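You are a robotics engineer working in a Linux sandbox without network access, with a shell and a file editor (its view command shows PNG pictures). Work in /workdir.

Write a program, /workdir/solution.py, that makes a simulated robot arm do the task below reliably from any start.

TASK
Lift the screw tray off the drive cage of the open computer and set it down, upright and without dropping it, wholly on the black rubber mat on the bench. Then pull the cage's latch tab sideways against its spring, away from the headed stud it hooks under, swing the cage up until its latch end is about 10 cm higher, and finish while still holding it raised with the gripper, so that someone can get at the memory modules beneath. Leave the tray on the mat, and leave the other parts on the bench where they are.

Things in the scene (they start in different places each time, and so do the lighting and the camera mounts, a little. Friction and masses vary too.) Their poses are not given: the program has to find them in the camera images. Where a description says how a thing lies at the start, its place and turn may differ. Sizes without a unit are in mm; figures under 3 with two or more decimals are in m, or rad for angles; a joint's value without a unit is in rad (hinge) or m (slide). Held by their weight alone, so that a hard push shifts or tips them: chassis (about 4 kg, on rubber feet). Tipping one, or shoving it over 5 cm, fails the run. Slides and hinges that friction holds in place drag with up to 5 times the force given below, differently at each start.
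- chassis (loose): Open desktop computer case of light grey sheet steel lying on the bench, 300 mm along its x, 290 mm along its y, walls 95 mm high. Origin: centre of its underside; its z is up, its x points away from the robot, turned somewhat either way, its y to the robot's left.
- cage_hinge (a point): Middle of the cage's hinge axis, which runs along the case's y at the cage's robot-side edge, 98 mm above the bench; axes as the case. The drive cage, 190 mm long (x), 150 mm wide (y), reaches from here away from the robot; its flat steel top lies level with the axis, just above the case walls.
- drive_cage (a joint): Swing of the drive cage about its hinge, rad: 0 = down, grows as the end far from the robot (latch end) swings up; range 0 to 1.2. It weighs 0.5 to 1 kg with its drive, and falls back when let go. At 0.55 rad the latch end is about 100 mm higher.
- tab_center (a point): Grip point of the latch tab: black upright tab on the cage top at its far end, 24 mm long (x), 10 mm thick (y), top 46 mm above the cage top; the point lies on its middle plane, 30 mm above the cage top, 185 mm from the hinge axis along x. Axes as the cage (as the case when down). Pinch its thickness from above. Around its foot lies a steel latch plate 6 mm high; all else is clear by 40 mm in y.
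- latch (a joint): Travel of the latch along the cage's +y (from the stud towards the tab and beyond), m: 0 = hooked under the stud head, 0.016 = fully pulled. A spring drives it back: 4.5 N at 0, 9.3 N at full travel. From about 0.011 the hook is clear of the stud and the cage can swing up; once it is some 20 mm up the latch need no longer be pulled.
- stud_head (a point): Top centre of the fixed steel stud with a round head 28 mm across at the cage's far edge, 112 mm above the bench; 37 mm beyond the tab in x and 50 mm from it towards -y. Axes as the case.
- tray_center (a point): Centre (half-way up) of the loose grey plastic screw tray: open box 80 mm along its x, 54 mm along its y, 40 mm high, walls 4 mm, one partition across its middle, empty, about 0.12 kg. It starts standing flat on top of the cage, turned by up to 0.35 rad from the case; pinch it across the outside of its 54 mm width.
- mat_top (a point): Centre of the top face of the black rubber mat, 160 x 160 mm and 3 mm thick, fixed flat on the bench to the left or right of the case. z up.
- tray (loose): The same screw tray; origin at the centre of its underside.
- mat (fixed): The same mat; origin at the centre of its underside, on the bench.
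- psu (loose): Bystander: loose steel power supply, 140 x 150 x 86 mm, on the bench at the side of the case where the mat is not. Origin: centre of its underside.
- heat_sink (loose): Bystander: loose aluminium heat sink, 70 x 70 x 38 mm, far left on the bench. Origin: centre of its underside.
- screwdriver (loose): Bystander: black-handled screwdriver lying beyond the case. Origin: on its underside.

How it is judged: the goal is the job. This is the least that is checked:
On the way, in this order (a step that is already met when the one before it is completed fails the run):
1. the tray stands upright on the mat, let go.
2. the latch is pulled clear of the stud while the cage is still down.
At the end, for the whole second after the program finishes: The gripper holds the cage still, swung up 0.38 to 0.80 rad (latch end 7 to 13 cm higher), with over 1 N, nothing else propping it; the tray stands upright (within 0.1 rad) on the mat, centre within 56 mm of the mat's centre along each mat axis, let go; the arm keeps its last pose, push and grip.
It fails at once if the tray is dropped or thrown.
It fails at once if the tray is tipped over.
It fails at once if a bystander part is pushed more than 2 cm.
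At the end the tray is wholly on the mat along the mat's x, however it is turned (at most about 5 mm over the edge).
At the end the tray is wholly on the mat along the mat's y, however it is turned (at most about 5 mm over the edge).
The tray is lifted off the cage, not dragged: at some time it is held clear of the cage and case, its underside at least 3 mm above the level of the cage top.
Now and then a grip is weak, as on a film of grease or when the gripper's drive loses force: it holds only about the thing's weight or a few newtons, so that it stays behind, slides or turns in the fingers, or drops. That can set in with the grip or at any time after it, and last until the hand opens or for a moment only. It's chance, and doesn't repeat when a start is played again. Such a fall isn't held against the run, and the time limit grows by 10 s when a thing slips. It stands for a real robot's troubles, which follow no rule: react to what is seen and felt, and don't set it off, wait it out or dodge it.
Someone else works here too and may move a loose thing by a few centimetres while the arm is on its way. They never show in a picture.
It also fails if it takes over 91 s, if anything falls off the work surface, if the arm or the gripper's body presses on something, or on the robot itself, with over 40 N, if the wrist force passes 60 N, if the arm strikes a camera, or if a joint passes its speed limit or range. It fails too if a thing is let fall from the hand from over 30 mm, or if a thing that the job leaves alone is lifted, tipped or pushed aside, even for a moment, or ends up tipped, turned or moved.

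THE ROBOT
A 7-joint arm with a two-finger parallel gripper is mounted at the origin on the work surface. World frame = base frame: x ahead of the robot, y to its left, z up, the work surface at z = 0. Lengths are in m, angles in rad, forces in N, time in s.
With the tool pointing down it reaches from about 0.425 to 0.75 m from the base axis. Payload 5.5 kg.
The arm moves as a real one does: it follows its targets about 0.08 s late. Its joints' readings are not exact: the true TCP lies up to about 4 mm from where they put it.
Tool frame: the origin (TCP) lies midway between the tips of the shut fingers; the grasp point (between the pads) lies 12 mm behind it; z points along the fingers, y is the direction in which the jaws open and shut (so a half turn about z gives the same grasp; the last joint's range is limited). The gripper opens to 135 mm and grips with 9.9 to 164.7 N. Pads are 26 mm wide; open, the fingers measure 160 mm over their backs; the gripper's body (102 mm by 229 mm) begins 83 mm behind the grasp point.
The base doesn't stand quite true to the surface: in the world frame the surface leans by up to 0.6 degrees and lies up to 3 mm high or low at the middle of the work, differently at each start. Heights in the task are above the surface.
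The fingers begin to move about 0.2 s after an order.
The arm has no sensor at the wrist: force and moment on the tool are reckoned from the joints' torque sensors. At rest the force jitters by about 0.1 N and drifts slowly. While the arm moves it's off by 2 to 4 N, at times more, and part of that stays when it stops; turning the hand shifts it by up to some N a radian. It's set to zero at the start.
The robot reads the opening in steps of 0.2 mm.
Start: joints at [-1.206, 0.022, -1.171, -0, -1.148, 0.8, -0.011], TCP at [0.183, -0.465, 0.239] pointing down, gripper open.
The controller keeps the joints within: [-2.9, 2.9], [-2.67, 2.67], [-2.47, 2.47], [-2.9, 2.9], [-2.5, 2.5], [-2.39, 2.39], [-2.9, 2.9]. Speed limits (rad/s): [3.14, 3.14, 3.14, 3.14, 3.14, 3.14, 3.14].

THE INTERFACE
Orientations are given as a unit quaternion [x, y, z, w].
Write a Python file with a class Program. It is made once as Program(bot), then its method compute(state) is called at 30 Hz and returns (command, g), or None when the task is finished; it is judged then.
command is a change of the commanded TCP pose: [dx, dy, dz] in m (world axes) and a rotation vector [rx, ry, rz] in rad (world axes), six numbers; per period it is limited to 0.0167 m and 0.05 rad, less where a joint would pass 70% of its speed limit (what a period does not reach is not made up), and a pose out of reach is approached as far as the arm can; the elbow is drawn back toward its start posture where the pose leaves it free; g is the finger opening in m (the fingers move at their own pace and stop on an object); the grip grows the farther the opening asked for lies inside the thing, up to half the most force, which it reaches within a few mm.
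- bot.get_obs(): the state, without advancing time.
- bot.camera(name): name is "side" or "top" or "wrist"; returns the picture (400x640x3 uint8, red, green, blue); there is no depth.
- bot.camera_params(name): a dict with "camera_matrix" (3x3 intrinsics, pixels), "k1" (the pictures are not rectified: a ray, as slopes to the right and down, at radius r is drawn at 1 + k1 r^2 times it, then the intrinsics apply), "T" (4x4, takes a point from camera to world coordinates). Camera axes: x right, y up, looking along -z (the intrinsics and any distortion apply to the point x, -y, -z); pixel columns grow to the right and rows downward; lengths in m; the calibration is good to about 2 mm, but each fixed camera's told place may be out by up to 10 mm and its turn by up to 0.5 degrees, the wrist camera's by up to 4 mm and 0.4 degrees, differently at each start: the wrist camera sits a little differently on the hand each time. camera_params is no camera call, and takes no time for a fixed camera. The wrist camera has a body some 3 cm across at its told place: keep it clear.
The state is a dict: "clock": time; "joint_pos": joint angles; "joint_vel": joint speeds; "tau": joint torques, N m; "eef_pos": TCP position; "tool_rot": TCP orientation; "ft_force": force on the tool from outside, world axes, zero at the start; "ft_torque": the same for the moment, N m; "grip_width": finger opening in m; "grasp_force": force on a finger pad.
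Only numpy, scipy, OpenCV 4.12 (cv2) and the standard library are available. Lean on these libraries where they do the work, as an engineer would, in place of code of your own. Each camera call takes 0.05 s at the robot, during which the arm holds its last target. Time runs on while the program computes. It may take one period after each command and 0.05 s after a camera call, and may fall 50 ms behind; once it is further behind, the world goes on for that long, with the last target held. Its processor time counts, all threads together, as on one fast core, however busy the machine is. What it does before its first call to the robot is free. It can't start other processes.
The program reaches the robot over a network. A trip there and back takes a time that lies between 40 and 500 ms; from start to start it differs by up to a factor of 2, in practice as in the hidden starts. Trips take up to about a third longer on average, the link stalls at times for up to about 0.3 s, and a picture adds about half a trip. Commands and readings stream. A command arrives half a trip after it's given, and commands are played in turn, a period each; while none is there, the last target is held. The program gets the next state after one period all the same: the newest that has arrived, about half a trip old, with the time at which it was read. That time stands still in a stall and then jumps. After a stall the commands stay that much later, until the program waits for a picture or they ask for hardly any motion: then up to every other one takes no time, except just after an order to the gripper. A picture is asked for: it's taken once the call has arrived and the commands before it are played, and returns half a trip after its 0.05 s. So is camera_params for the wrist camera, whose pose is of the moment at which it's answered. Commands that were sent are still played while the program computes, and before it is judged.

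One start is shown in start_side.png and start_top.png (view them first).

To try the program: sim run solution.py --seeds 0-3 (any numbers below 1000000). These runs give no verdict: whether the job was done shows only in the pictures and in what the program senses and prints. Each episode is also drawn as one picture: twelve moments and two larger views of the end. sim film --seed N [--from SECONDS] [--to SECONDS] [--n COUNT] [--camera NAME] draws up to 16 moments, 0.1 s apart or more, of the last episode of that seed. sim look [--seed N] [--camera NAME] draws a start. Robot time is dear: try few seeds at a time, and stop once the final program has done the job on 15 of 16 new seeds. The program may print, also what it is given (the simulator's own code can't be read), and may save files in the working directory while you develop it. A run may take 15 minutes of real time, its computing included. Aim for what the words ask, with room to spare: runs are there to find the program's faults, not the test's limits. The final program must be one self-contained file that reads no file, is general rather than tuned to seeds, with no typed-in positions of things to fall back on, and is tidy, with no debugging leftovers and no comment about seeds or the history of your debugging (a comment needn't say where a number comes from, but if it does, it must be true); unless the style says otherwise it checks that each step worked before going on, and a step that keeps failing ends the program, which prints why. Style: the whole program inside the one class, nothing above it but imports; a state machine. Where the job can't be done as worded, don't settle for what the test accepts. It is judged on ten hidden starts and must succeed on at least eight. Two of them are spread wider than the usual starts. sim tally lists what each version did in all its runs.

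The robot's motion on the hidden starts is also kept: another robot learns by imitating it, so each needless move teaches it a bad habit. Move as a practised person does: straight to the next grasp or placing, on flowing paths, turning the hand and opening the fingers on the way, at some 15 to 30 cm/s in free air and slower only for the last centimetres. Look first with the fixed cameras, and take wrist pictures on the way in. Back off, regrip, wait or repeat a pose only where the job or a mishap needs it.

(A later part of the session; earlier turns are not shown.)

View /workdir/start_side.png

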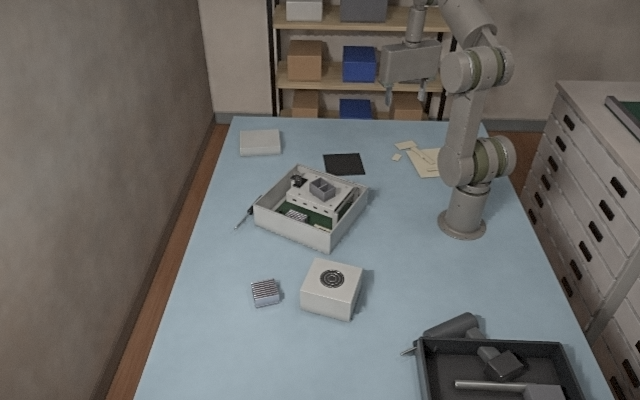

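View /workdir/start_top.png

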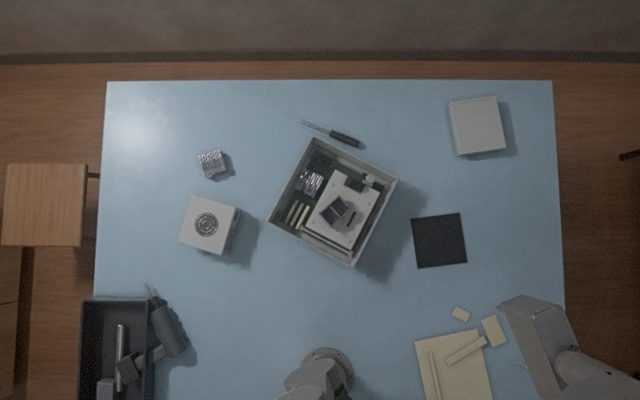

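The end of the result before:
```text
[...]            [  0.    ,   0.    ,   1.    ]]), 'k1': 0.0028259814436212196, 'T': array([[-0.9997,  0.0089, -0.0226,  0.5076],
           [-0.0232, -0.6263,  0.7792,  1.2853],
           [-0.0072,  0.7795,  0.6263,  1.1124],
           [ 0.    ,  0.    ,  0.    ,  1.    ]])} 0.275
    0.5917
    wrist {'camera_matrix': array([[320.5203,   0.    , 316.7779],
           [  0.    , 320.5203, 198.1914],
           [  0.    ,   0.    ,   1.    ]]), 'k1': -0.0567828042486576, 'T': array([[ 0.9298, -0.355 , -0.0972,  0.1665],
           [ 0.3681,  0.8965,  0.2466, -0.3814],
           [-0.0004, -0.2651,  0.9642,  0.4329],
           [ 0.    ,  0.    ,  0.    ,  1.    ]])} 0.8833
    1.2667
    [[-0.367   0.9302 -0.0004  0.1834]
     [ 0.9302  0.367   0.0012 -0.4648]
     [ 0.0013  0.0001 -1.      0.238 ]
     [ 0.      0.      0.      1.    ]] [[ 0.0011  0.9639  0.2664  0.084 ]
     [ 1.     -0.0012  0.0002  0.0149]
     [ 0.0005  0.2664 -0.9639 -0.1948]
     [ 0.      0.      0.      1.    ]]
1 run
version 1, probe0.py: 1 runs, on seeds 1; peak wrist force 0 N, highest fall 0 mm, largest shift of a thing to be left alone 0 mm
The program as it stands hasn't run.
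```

```bash
cd /workdir; cat > util.py <<'E'
import numpy as np, cv2, pickle
from scipy.spatial.transform import Rotation as R
np.set_printoptions(precision=4,suppress=True,linewidth=150)
def proj(c,P):
    T=c['T'];q=(np.asarray(P,float)-T[:3,3])@T[:3,:3]
    s=np.stack([q[...,0],-q[...,1]],-1)/-q[...,2:3]
    s=s*(1+c['k1']*(s**2).sum(-1,keepdims=True));K=c['camera_matrix']
    return s*[K[0,0],K[1,1]]+K[:2,2]
def ray(c,uv):
    K=c['camera_matrix'];d=(np.asarray(uv,float)-K[:2,2])/[K[0,0],K[1,1]];s=d.copy()
    for _ in range(8): s=d/(1+c['k1']*(s**2).sum(-1,keepdims=True))
    return np.stack([s[...,0],-s[...,1],-np.ones(s.shape[:-1])],-1)@c['T'][:3,:3].T
def back(c,uv,z):
    r=ray(c,uv);o=c['T'][:3,3];return o+r*((z-o[2])/r[...,2:3])
E
python3 -c "
from util import *
d=pickle.load(open('data/p0.pkl','rb'));c=d['top'][1]
print(back(c,[[295,164],[385,154],[401,252],[307,263],[363,219],[358,177]],.095), back(c,[242,256],0))
im=d['top'][0];cv2.imwrite('m.png',cv2.resize(im[130:290,260:440,::-1],None,fx=6,fy=6,interpolation=cv2.INTER_CUBIC))
"
```

View /workdir/m.png

```text
[[ 0.6498  0.0949  0.095 ]
 [ 0.6752 -0.1802  0.095 ]
 [ 0.3779 -0.2158  0.095 ]
 [ 0.3515  0.0634  0.095 ]
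 [ 0.4782 -0.1063  0.095 ]
 [ 0.6058 -0.0954  0.095 ]] [0.373  0.2747 0.    ]
```

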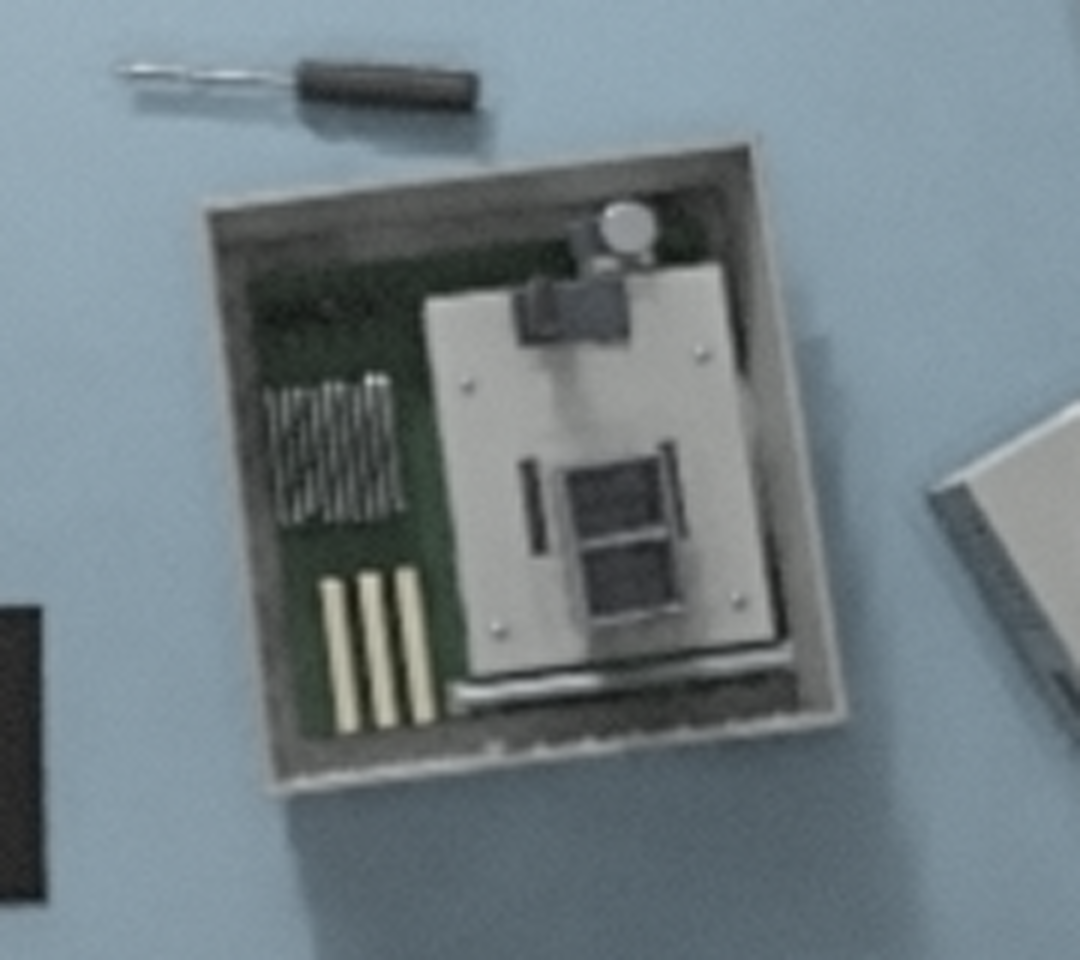

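```bash
cd /workdir; cat > probe1.py <<'E'
import numpy as np, pickle, cv2, os
from scipy.spatial.transform import Rotation as R
class Program:
    def __init__(s,bot):
        s.bot=bot; np.set_printoptions(precision=4,suppress=True)
        st=bot.get_obs(); s.p=st['eef_pos'].copy(); s.r=R.from_quat(st['tool_rot']); s.g=.135; s.log=[]; s.d=[]
        s.gen=s.run()
    def move(s,p,yaw,T,tilt=0):
        r=R.from_euler('z',yaw)*R.from_euler('y',-tilt)*R.from_euler('y',np.pi)
        p0,r0=s.p.copy(),s.r; rv=(r*r0.inv()).as_rotvec(); n=int(T*30)
        for i in range(1,n+1):
            u=i/n;u=u**3*(10-15*u+6*u*u)
            pn=p0+(np.array(p)-p0)*u; rn=R.from_rotvec(rv*u)*r0
            c=np.r_[pn-s.p,(rn*s.r.inv()).as_rotvec()]; s.p,s.r=pn,rn
            yield c
    def snap(s,n):
        for _ in range(n): yield np.zeros(6)
        a=s.bot.get_obs(); im=s.bot.camera('wrist'); b=s.bot.get_obs(); p=s.bot.camera_params('wrist'); c=s.bot.get_obs()
        print(a['clock'],b['clock'],c['clock'],s.p,a['eef_pos'],b['eef_pos'],c['eef_pos'],c['joint_pos'],c['ft_force'])
        s.d.append((im,p,c))
    def run(s):
        for n in ['top','side']: s.d.append((s.bot.camera(n),s.bot.camera_params(n),None))
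        yield from s.move([.44,-.12,.27],.11,2.2); yield from s.snap(0)
        s.g=.1
        yield from s.move([.475,-.10,.19],.11,1); yield from s.snap(3)
        s.g=.05
        yield from s.move([.6,-.09,.25],.11,1); yield from s.snap(3)
        yield from s.move([.6,-.09,.175],.11,1); yield from s.snap(3)
        s.g=0
        yield from s.move([.6,-.09,.2],.11,1.5,.5); yield from s.snap(3)
        pickle.dump((s.d,s.log),open('data/p1.pkl','wb'))
    def compute(s,st):
        s.log.append((st,s.p.copy(),s.g))
        c=next(s.gen,None)
        return None if c is None else (c,s.g)
E
sim run probe1.py --seeds 1; python3 -c "
from util import *
d,l=pickle.load(open('data/p1.pkl','rb'))
ims=[x[0][...,::-1] for x in d[1:]]
cv2.imwrite('m.png',cv2.resize(np.vstack([np.hstack(ims[i:i+2]) for i in range(0,6,2)]),None,fx=1.5,fy=1.5,interpolation=cv2.INTER_CUBIC))
for st,p,g in l[::3]: print(round(st['clock'],3),p,st['eef_pos'],st['ft_force'],g,st['grip_width'],st['grasp_force'])
"
```

View /workdir/m.png

```text
seed 1: ran (12.45 s)
  peaks (forces smoothed over 0.04 s; joint_speed as a share of its limit): {'wrist_N': 1.97, 'joint_speed': 0.28}
  printed:
    2.7917 3.2583 3.4917 [ 0.44 -0.12  0.27] [ 0.4292 -0.1329  0.2696] [ 0.4399 -0.1205  0.2705] [ 0.44   -0.1206  0.2705] [-0.28   -0.0802 -1.1934  0.0001 -1.2102  0.8168 -0.3897] [0.6525 5.2112 0.5639]
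    4.5833 4.9833 5.2 [ 0.475 -0.1    0.19 ] [ 0.4713 -0.1024  0.1985] [ 0.475  -0.1004  0.1905] [ 0.475  -0.1004  0.1905] [-0.2202 -0.0328 -1.3211  0.0001 -1.1587  0.6935 -0.3301] [1.3825 5.4845 1.6279]
    6.3083 6.7083 6.95 [ 0.6  -0.09  0.25] [ 0.5912 -0.0918  0.2425] [ 0.6004 -0.0905  0.2498] [ 0.6002 -0.0905  0.2504] [-0.1591  0.3284 -0.8425  0.0001 -0.9856  0.9836 -0.2689] [ 3.2361  5.9342 -0.3974]
    8.0667 8.45 8.7333 [ 0.6   -0.09   0.175] [ 0.6012 -0.0906  0.1845] [ 0.6003 -0.0905  0.1757] [ 0.6003 -0.0898  0.1757] [-0.1591  0.3029 -1.0189  0.0015 -0.9877  0.8306 -0.2689] [0.7605 5.1261 1.0962]
    10.3333 10.7167 11.0 [ 0.6  -0.09  0.2 ] [ 0.6005 -0.0868  0.2003] [ 0.5996 -0.0897  0.2003] [ 0.5996 -0.0901  0.2003] [-0.349  -0.295  -1.6575  0.2211 -1.0467  0.2824 -0.4628] [2.0376 5.6    1.0124]
seed 1 drawn, picture: /workdir/pics/film_2_1.png
1 run
0.0 [ 0.1834 -0.4648  0.238 ] [ 0.1834 -0.4648  0.238 ] [0. 0. 0.] 0.135 0.135113 0.0
0.717 [ 0.1836 -0.4645  0.238 ] [ 0.1834 -0.4648  0.238 ] [-0.0519  0.04   -0.0168] 0.135 0.135113 0.0
0.808 [ 0.1851 -0.4625  0.2382] [ 0.1834 -0.4648  0.238 ] [-0.0709  0.0732 -0.0212] 0.135 0.135113 0.0
0.925 [ 0.1886 -0.4577  0.2386] [ 0.1834 -0.4648  0.238 ] [-0.0999  0.1728 -0.0096] 0.135 0.135113 0.0
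0.975 [ 0.1949 -0.4493  0.2394] [ 0.1834 -0.4648  0.238 ] [-0.1091  0.1299 -0.0477] 0.135 0.135113 0.0
1.125 [ 0.2042 -0.4368  0.2406] [ 0.1841 -0.4645  0.2388] [ 0.6897  0.5815 -1.009 ] 0.135 0.135113 0.0
1.242 [ 0.2165 -0.4203  0.2421] [ 0.1882 -0.4613  0.2415] [ 0.3361  0.1    -0.0661] 0.135 0.13494 0.0
1.292 [ 0.2316 -0.4     0.244 ] [ 0.1906 -0.4569  0.2417] [-0.5348  0.48    1.4259] 0.135 0.13494 0.0
1.442 [ 0.2493 -0.3763  0.2462] [ 0.2031 -0.4395  0.2421] [-0.0685 -0.9365 -1.0083] 0.135 0.13494 0.0
1.517 [ 0.2689 -0.3499  0.2486] [ 0.2119 -0.4277  0.243 ] [ 0.3335 -0.6676  0.0357] 0.135 0.13494 0.0
1.642 [ 0.29   -0.3216  0.2513] [ 0.2299 -0.4035  0.2452] [1.1062 2.914  0.6874] 0.135 0.13494 0.0
1.733 [ 0.3117 -0.2924  0.254 ] [ 0.2445 -0.384   0.2471] [-0.3266  1.3558  0.5258] 0.135 0.13494 0.0
1.842 [ 0.3334 -0.2632  0.2567] [ 0.265  -0.3565  0.2497] [ 0.5108  1.459  -1.1719] 0.135 0.13494 0.0
1.917 [ 0.3545 -0.2349  0.2593] [ 0.2804 -0.3357  0.2516] [0.632  0.5742 0.9011] 0.135 0.13494 0.0
2.025 [ 0.3741 -0.2085  0.2618] [ 0.3037 -0.3045  0.2546] [ 2.797   2.3202 -0.2824] 0.135 0.13494 0.0
2.1 [ 0.3918 -0.1848  0.264 ] [ 0.3204 -0.2828  0.2567] [ 1.3798  2.658  -0.6458] 0.135 0.13494 0.0
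2.233 [ 0.4069 -0.1644  0.2659] [ 0.3492 -0.2446  0.2577] [ 2.5883  2.6161 -0.9243] 0.135 0.13494 0.0
2.317 [ 0.4192 -0.1479  0.2674] [ 0.3661 -0.2219  0.2605] [1.0643 3.1543 0.3014] 0.135 0.13494 0.0
2.417 [ 0.4285 -0.1355  0.2686] [ 0.3825 -0.1957  0.2635] [0.6135 3.8112 1.334 ] 0.135 0.13494 0.0
2.533 [ 0.4348 -0.1271  0.2693] [ 0.4013 -0.1704  0.266 ] [ 0.9208  4.0179 -0.9149] 0.135 0.13494 0.0
2.642 [ 0.4383 -0.1222  0.2698] [ 0.4154 -0.1514  0.2678] [1.6142 4.4765 0.4614] 0.135 0.13494 0.0
2.708 [ 0.4398 -0.1203  0.27  ] [ 0.4224 -0.142   0.2687] [1.4209 6.2879 0.119 ] 0.135 0.13494 0.0
2.792 [ 0.44 -0.12  0.27] [ 0.4292 -0.1329  0.2696] [ 0.9956  6.7967 -1.0322] 0.135 0.13494 0.0
3.583 [ 0.4403 -0.1198  0.2693] [ 0.44   -0.1206  0.2705] [0.703  5.4163 0.454 ] 0.1 0.13494 0.0
3.683 [ 0.442  -0.1188  0.2654] [ 0.44   -0.1206  0.2705] [0.8053 5.3934 0.441 ] 0.1 0.13494 0.0
3.758 [ 0.4457 -0.1167  0.257 ] [ 0.44   -0.1206  0.2705] [0.7227 5.4152 0.2729] 0.1 0.13494 0.0
3.883 [ 0.4511 -0.1137  0.2446] [ 0.4401 -0.1206  0.2705] [0.6155 5.56   0.4692] 0.1 0.13494 0.0
3.992 [ 0.4575 -0.11    0.23  ] [ 0.441  -0.1198  0.2702] [0.463  4.557  1.7205] 0.1 0.126809 0.0
4.092 [ 0.4639 -0.1063  0.2154] [ 0.4428 -0.1178  0.2644] [ 0.8871  5.6609 -0.546 ] 0.1 0.108298 0.0
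4.175 [ 0.4693 -0.1033  0.203 ] [ 0.4476 -0.1158  0.2546] [1.3187 4.9046 1.68  ] 0.1 0.101378 0.0
4.292 [ 0.473  -0.1012  0.1946] [ 0.4549 -0.1118  0.2373] [0.2508 6.4178 1.2351] 0.1 0.100167 0.0
4.375 [ 0.4747 -0.1002  0.1907] [ 0.4603 -0.1087  0.2243] [ 0.3583  4.7848 -0.5101] 0.1 0.099994 0.0
4.467 [ 0.475 -0.1    0.19 ] [ 0.4659 -0.1055  0.2112] [ 0.8982  3.8013 -0.2696] 0.1 0.099994 0.0
4.583 [ 0.475 -0.1    0.19 ] [ 0.4713 -0.1024  0.1985] [1.3331 5.0941 0.1935] 0.1 0.099994 0.0
5.3 [ 0.4761 -0.0999  0.1905] [ 0.475  -0.1004  0.1905] [1.3986 5.4585 1.6408] 0.05 0.099994 0.0
5.408 [ 0.4822 -0.0994  0.1935] [ 0.475  -0.1004  0.1905] [1.3614 5.4315 1.7029] 0.05 0.099994 0.0
5.5 [ 0.4954 -0.0984  0.1998] [ 0.475  -0.1004  0.1905] [1.3753 5.4235 1.6922] 0.05 0.099994 0.0
5.608 [ 0.5147 -0.0968  0.209 ] [ 0.4754 -0.1003  0.1893] [-0.1298  5.7474  1.1858] 0.05 0.099994 0.0
5.692 [ 0.5375 -0.095   0.22  ] [ 0.4791 -0.1003  0.189 ] [-0.9469  5.1696 -0.6106] 0.05 0.095669 0.0
5.808 [ 0.5603 -0.0932  0.231 ] [ 0.4924 -0.0996  0.1956] [-0.544   3.4389 -1.6448] 0.05 0.074909 0.0
5.875 [ 0.5796 -0.0916  0.2402] [ 0.5035 -0.0987  0.2011] [-0.5354  5.742  -1.0069] 0.05 0.061588000000000004 0.0
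6.0 [ 0.5928 -0.0906  0.2465] [ 0.5302 -0.0966  0.2138] [-0.615   3.98   -0.3891] 0.05 0.050862000000000004 0.0
6.1 [ 0.5989 -0.0901  0.2495] [ 0.5535 -0.0948  0.2249] [ 0.4436  5.681  -2.1273] 0.05 0.05017 0.0
6.192 [ 0.6  -0.09  0.25] [ 0.573  -0.0933  0.234 ] [ 0.7457  5.4378 -0.6403] 0.05 0.049997 0.0
6.308 [ 0.6  -0.09  0.25] [ 0.5912 -0.0918  0.2425] [ 1.6316  5.319  -0.3541] 0.05 0.049997 0.0
7.092 [ 0.6    -0.09    0.2494] [ 0.6002 -0.0905  0.2505] [ 3.5077  5.5321 -0.4671] 0.05 0.049997 0.0
7.192 [ 0.6    -0.09    0.2457] [ 0.6001 -0.0905  0.2505] [ 3.2493  5.4584 -0.4116] 0.05 0.049997 0.0
7.283 [ 0.6    -0.09    0.2378] [ 0.6001 -0.0905  0.2505] [ 3.1876  5.4352 -0.4622] 0.05 0.049997 0.0
7.325 [ 0.6    -0.09    0.2262] [ 0.6002 -0.0905  0.2505] [ 3.0567  5.418  -0.3065] 0.05 0.049997 0.0
7.467 [ 0.6    -0.09    0.2125] [ 0.5995 -0.0904  0.2494] [2.7309 5.0486 1.444 ] 0.05 0.049997 0.0
7.583 [ 0.6    -0.09    0.1988] [ 0.5996 -0.0904  0.2386] [2.414  4.998  1.4238] 0.05 0.049997 0.0
7.667 [ 0.6    -0.09    0.1872] [ 0.6004 -0.0905  0.2305] [ 3.5994  4.2331 -0.0036] 0.05 0.049997 0.0
7.775 [ 0.6    -0.09    0.1793] [ 0.6011 -0.0906  0.2205] [2.3199 5.0918 2.7651] 0.05 0.049997 0.0
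7.875 [ 0.6    -0.09    0.1756] [ 0.6015 -0.0907  0.2072] [2.7966 4.6342 0.171 ] 0.05 0.049997 0.0
7.958 [ 0.6   -0.09   0.175] [ 0.6013 -0.0907  0.196 ] [3.4282 3.502  1.4314] 0.05 0.049997 0.0
8.067 [ 0.6   -0.09   0.175] [ 0.6012 -0.0906  0.1845] [0.686  5.7039 1.3363] 0.05 0.049997 0.0
8.808 [ 0.6    -0.09    0.1751] [ 0.6003 -0.0898  0.1757] [0.7058 5.2328 1.1867] 0 0.049997 0.0
8.908 [ 0.6    -0.09    0.1755] [ 0.6003 -0.0898  0.1757] [0.6013 5.1043 1.2196] 0 0.049997 0.0
9.033 [ 0.6    -0.09    0.1764] [ 0.6003 -0.0898  0.1757] [0.6638 5.1547 1.2031] 0 0.049997 0.0
9.125 [ 0.6   -0.09   0.178] [ 0.6002 -0.0897  0.1755] [0.4311 4.5244 1.333 ] 0 0.049997 0.0
9.233 [ 0.6    -0.09    0.1802] [ 0.6001 -0.0891  0.1757] [1.6839 4.6432 1.0587] 0 0.044461 0.0
9.333 [ 0.6    -0.09    0.1829] [ 0.6004 -0.0873  0.1766] [1.3117 6.2998 0.3943] 0 0.026469 0.0
9.425 [ 0.6    -0.09    0.1859] [ 0.6004 -0.0871  0.178 ] [ 1.2557  4.0414 -1.1808] 0 0.008304 0.0
9.508 [ 0.6    -0.09    0.1891] [ 0.6004 -0.0871  0.1798] [-0.0614  4.2852  0.3105] 0 0.001384 0.0
9.625 [ 0.6    -0.09    0.1921] [ 0.6003 -0.0872  0.1823] [2.2403 5.1165 0.9793] 0 0.000519 0.0
9.733 [ 0.6    -0.09    0.1948] [ 0.6004 -0.0873  0.1856] [1.06   5.5367 1.2854] 0 0.000519 0.0
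9.825 [ 0.6   -0.09   0.197] [ 0.6004 -0.0873  0.1886] [ 0.6383  4.5522 -0.179 ] 0 0.000519 0.0
9.908 [ 0.6    -0.09    0.1986] [ 0.6004 -0.0873  0.1912] [-1.1347  5.0281 -0.3855] 0 0.000519 0.0
9.967 [ 0.6    -0.09    0.1995] [ 0.6004 -0.0872  0.193 ] [ 0.4254  3.5979 -2.0877] 0 0.000519 0.0
10.117 [ 0.6    -0.09    0.1999] [ 0.6004 -0.087   0.1969] [0.3624 4.9073 0.761 ] 0 0.000519 0.0
10.233 [ 0.6  -0.09  0.2 ] [ 0.6005 -0.0868  0.1991] [ 0.9161  3.9282 -0.6088] 0 0.000519 0.0
10.333 [ 0.6  -0.09  0.2 ] [ 0.6005 -0.0868  0.2003] [0.3185 4.6848 0.0987] 0 0.000519 0.0
```

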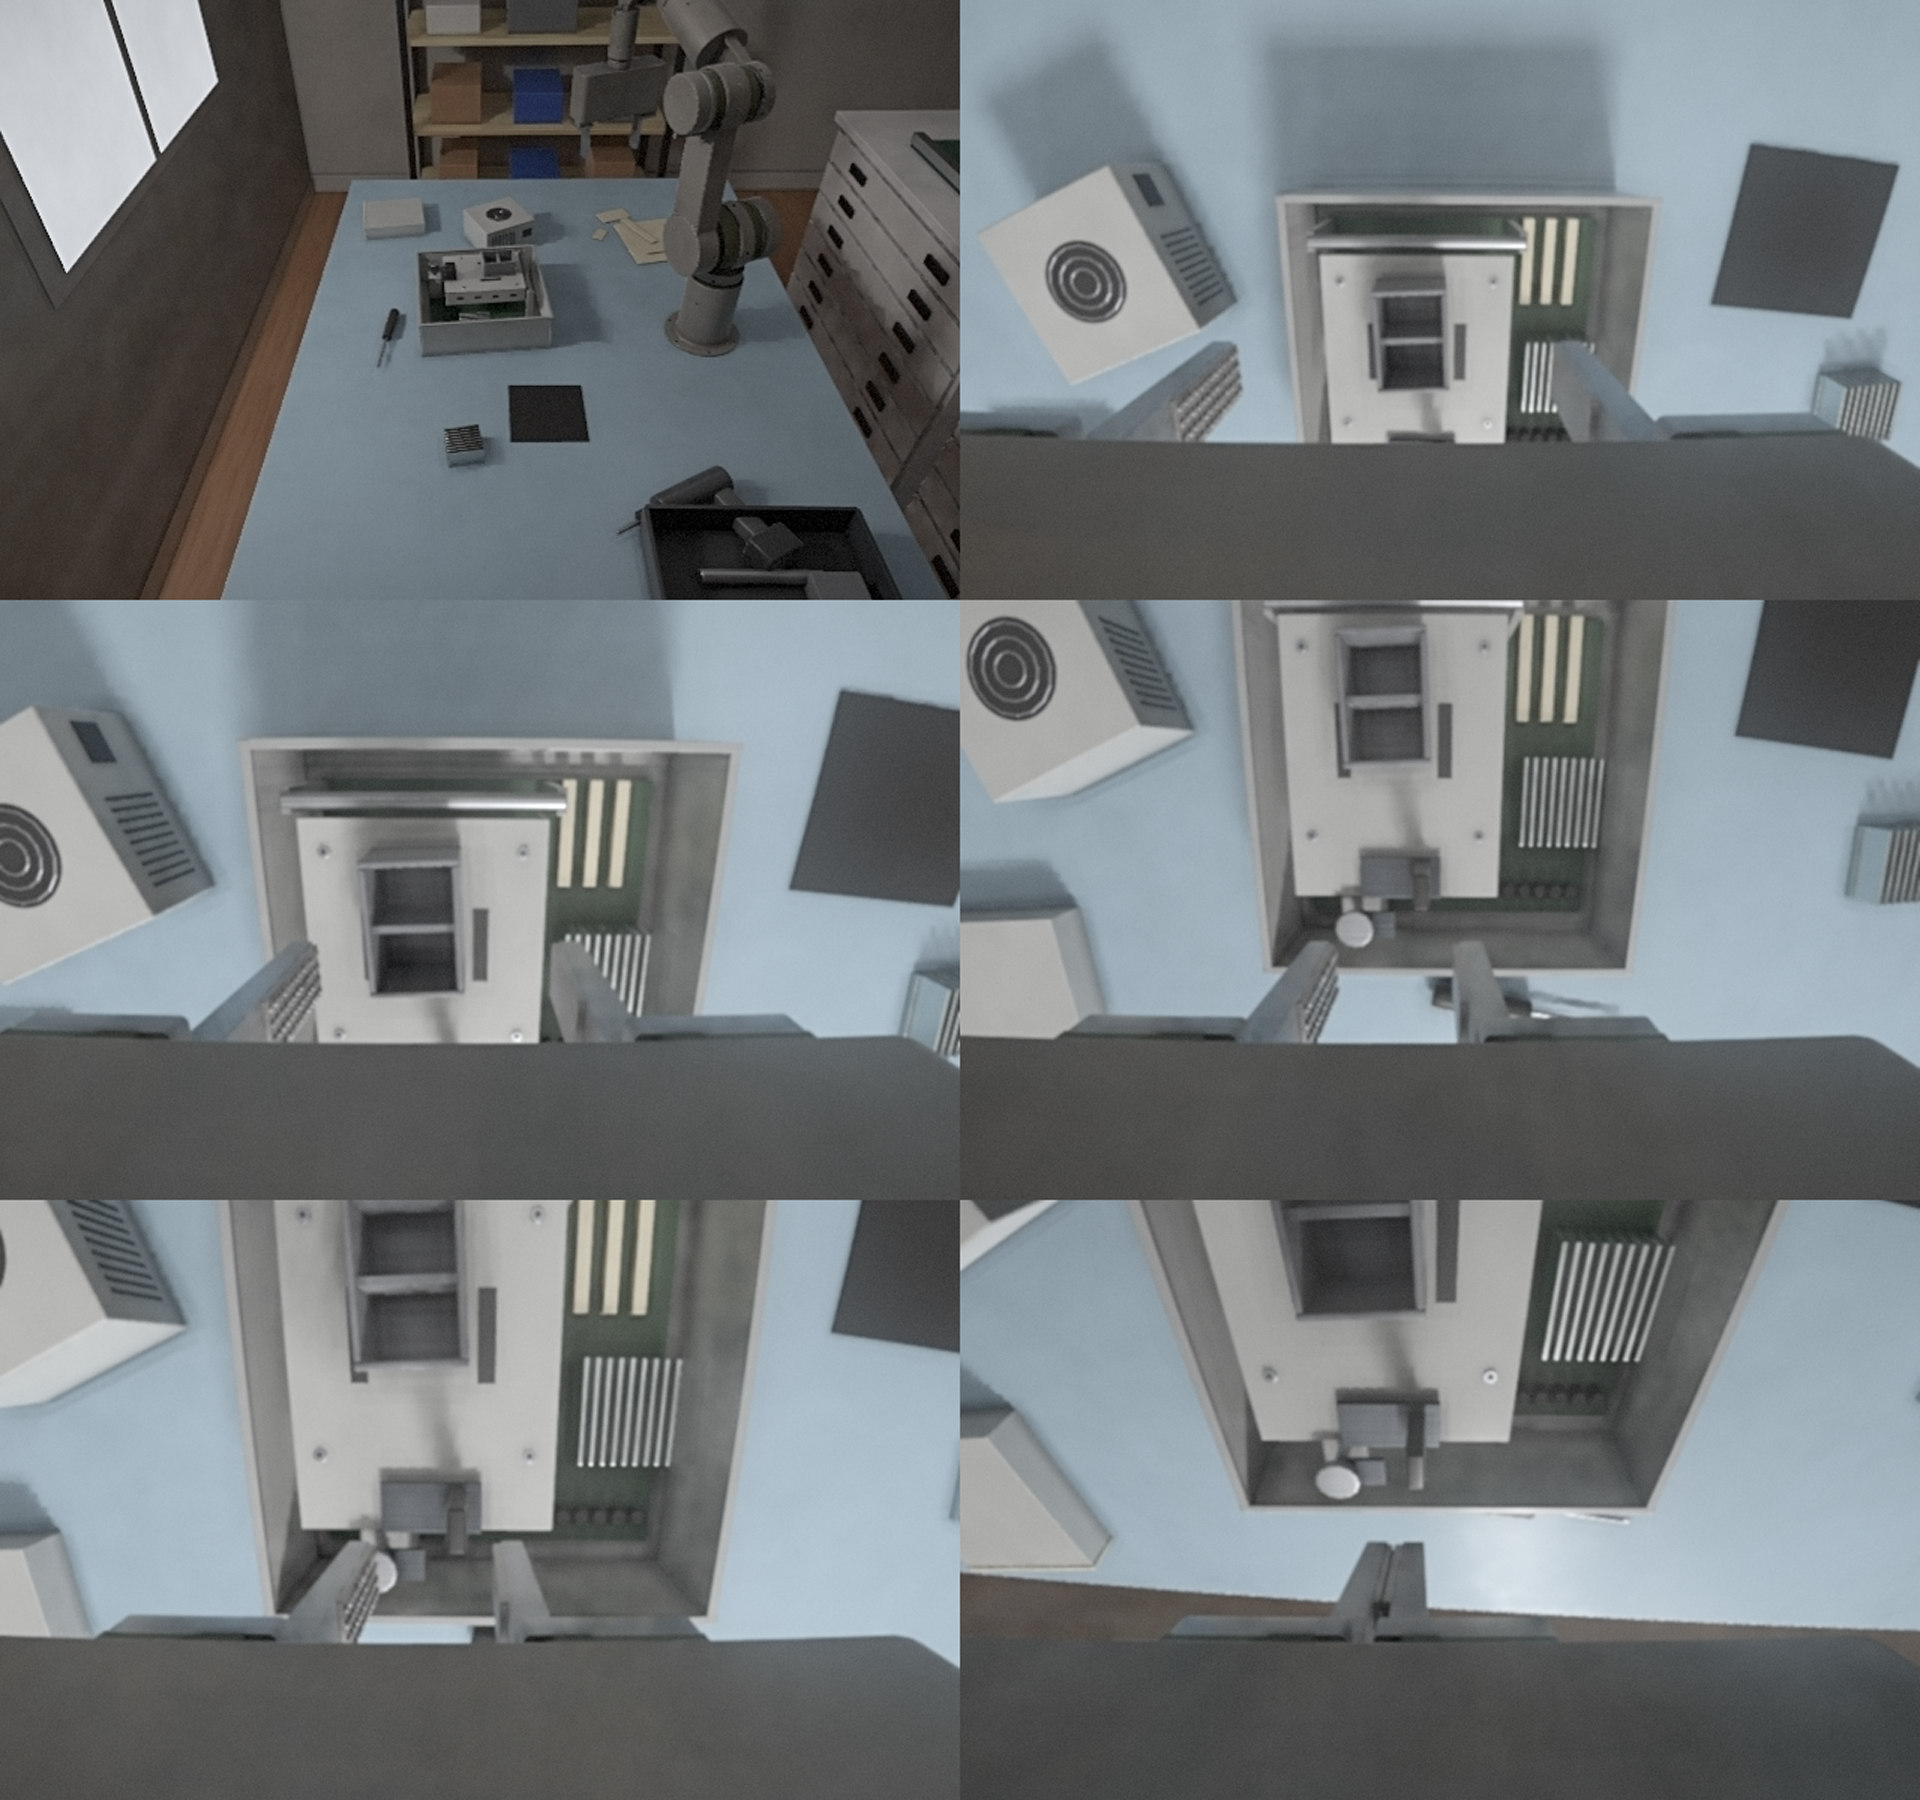

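```bash
cd /workdir; cat >> util.py <<'E'
def rect(im,c,pose,z,xr,yr,res):
    xs=np.arange(xr[1],xr[0],-res);ys=np.arange(yr[1],yr[0],-res)
    X,Y=np.meshgrid(xs,ys,indexing='ij');cs,sn=np.cos(pose[2]),np.sin(pose[2])
    P=np.stack([pose[0]+cs*X-sn*Y,pose[1]+sn*X+cs*Y,np.full(X.shape,z)],-1)
    uv=proj(c,P).astype('f4');return cv2.remap(im,uv[...,0],uv[...,1],cv2.INTER_CUBIC)
E
python3 -c "
from util import *
d,l=pickle.load(open('data/p1.pkl','rb'))
o=[]
for i in (0,3,4,5):
    r=rect(d[i][0],d[i][1],(.513,-.06,.11),.098,(-.17,.17),(-.17,.17),.0004)[...,::-1].copy()
    for k in range(0,850,50):
        cv2.line(r,(k+25,0),(k+25,12),(0,0,255));cv2.line(r,(0,k+25),(12,k+25),(0,0,255))
    o.append(r[:850,:850])
cv2.imwrite('m.png',np.vstack([np.hstack(o[:2]),np.hstack(o[2:])]))
o=[cv2.resize(d[i][0][150:300,220:380,::-1],None,fx=6,fy=6,interpolation=cv2.INTER_CUBIC) for i in (3,4,5,6)]
cv2.imwrite('m2.png',np.vstack([np.hstack(o[:2]),np.hstack(o[2:])]))
for x in d[2:]:
    st=x[2];T=np.eye(4);T[:3,:3]=R.from_quat(st['tool_rot']).as_matrix();T[:3,3]=st['eef_pos']
    print((np.linalg.inv(T)@x[1]['T'])[:3].ravel())
"
```

View /workdir/m.png

View /workdir/m2.png

```text
[ 0.0011  0.9639  0.2664  0.084   1.     -0.0012  0.0002  0.0149  0.0005  0.2664 -0.9639 -0.1948]
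[ 0.0011  0.9639  0.2664  0.084   1.     -0.0012  0.0002  0.0149  0.0005  0.2664 -0.9639 -0.1948]
[ 0.0011  0.9639  0.2664  0.084   1.     -0.0012  0.0002  0.0149  0.0005  0.2664 -0.9639 -0.1948]
[ 0.0011  0.9639  0.2664  0.084   1.     -0.0012  0.0002  0.0149  0.0005  0.2664 -0.9639 -0.1948]
[ 0.0011  0.9639  0.2664  0.084   1.     -0.0012  0.0002  0.0149  0.0005  0.2664 -0.9639 -0.1948]
```

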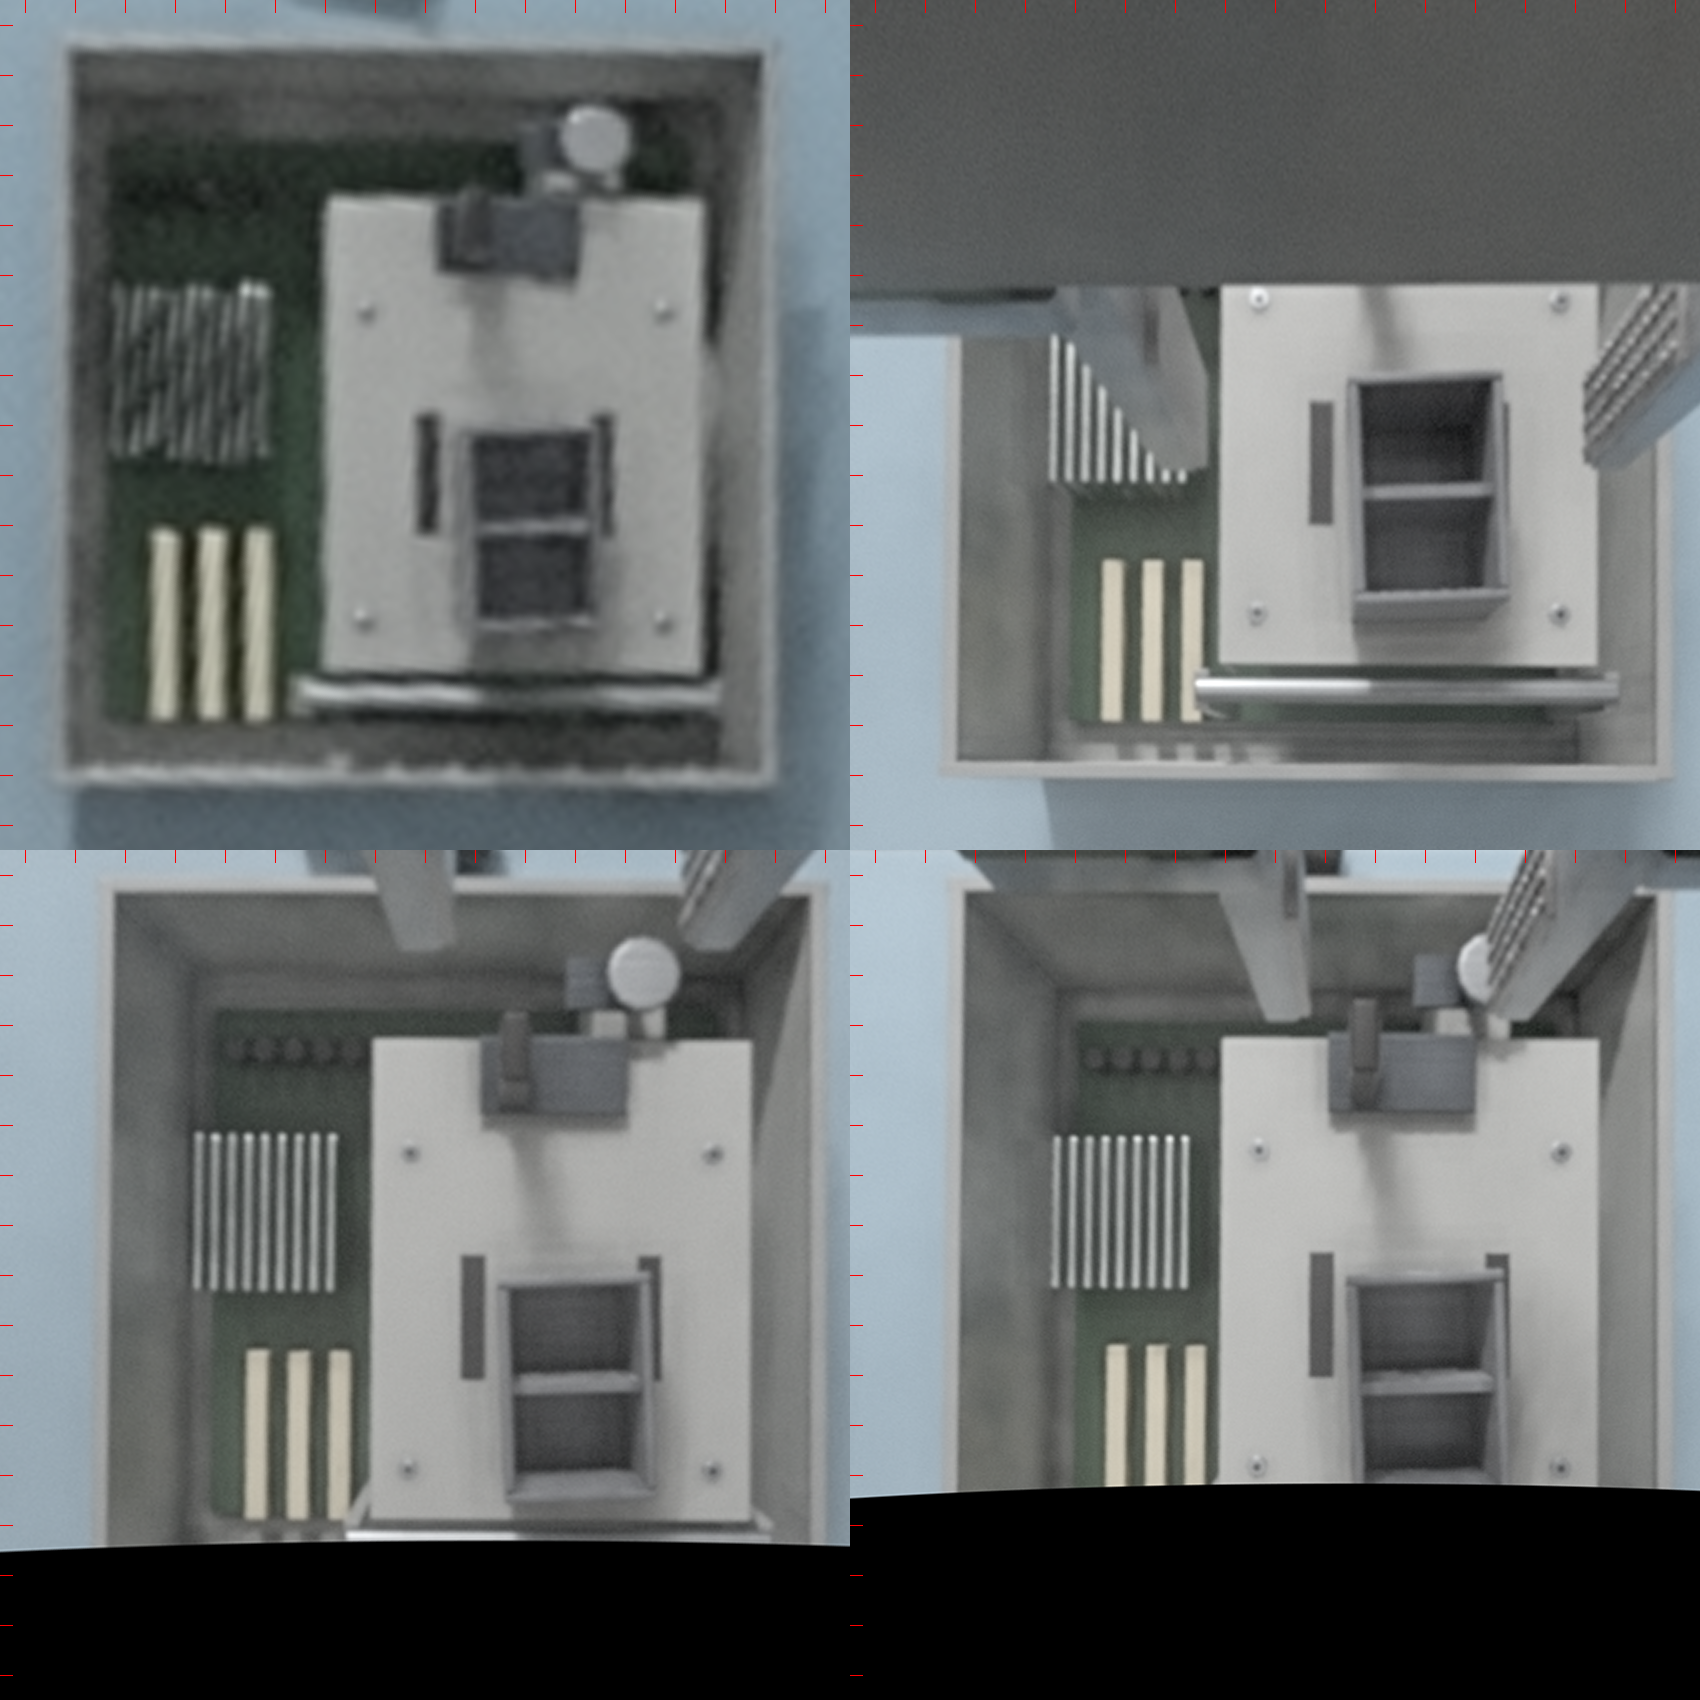

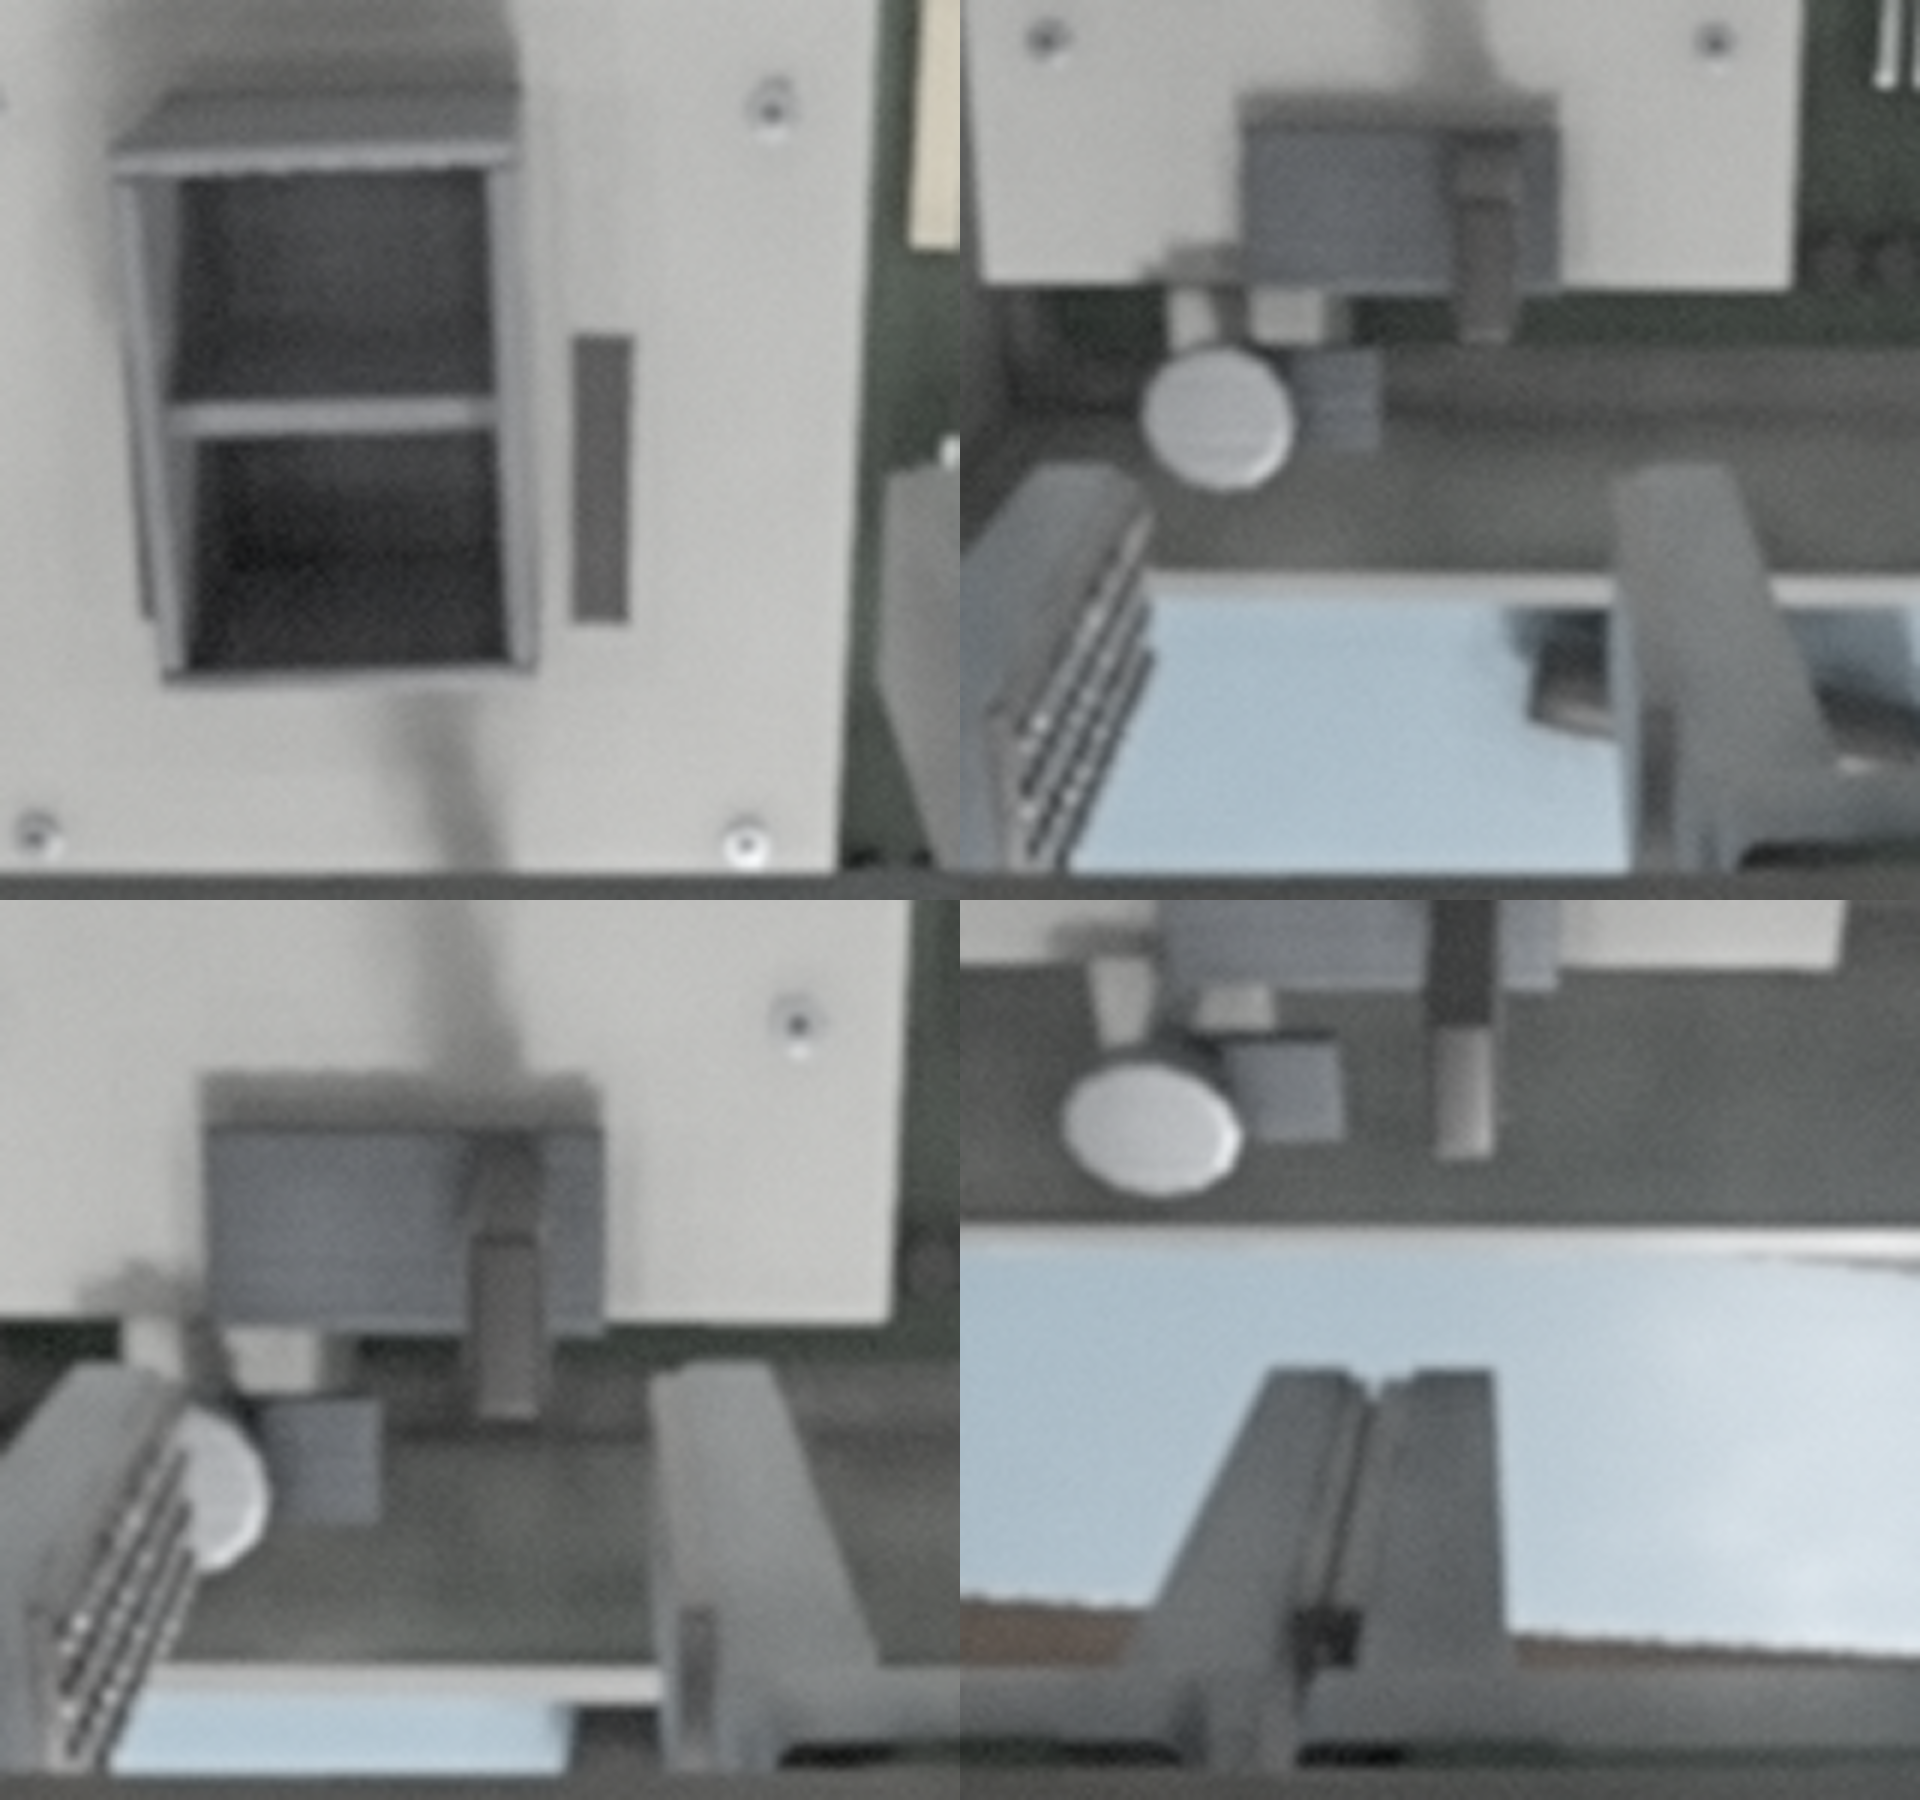

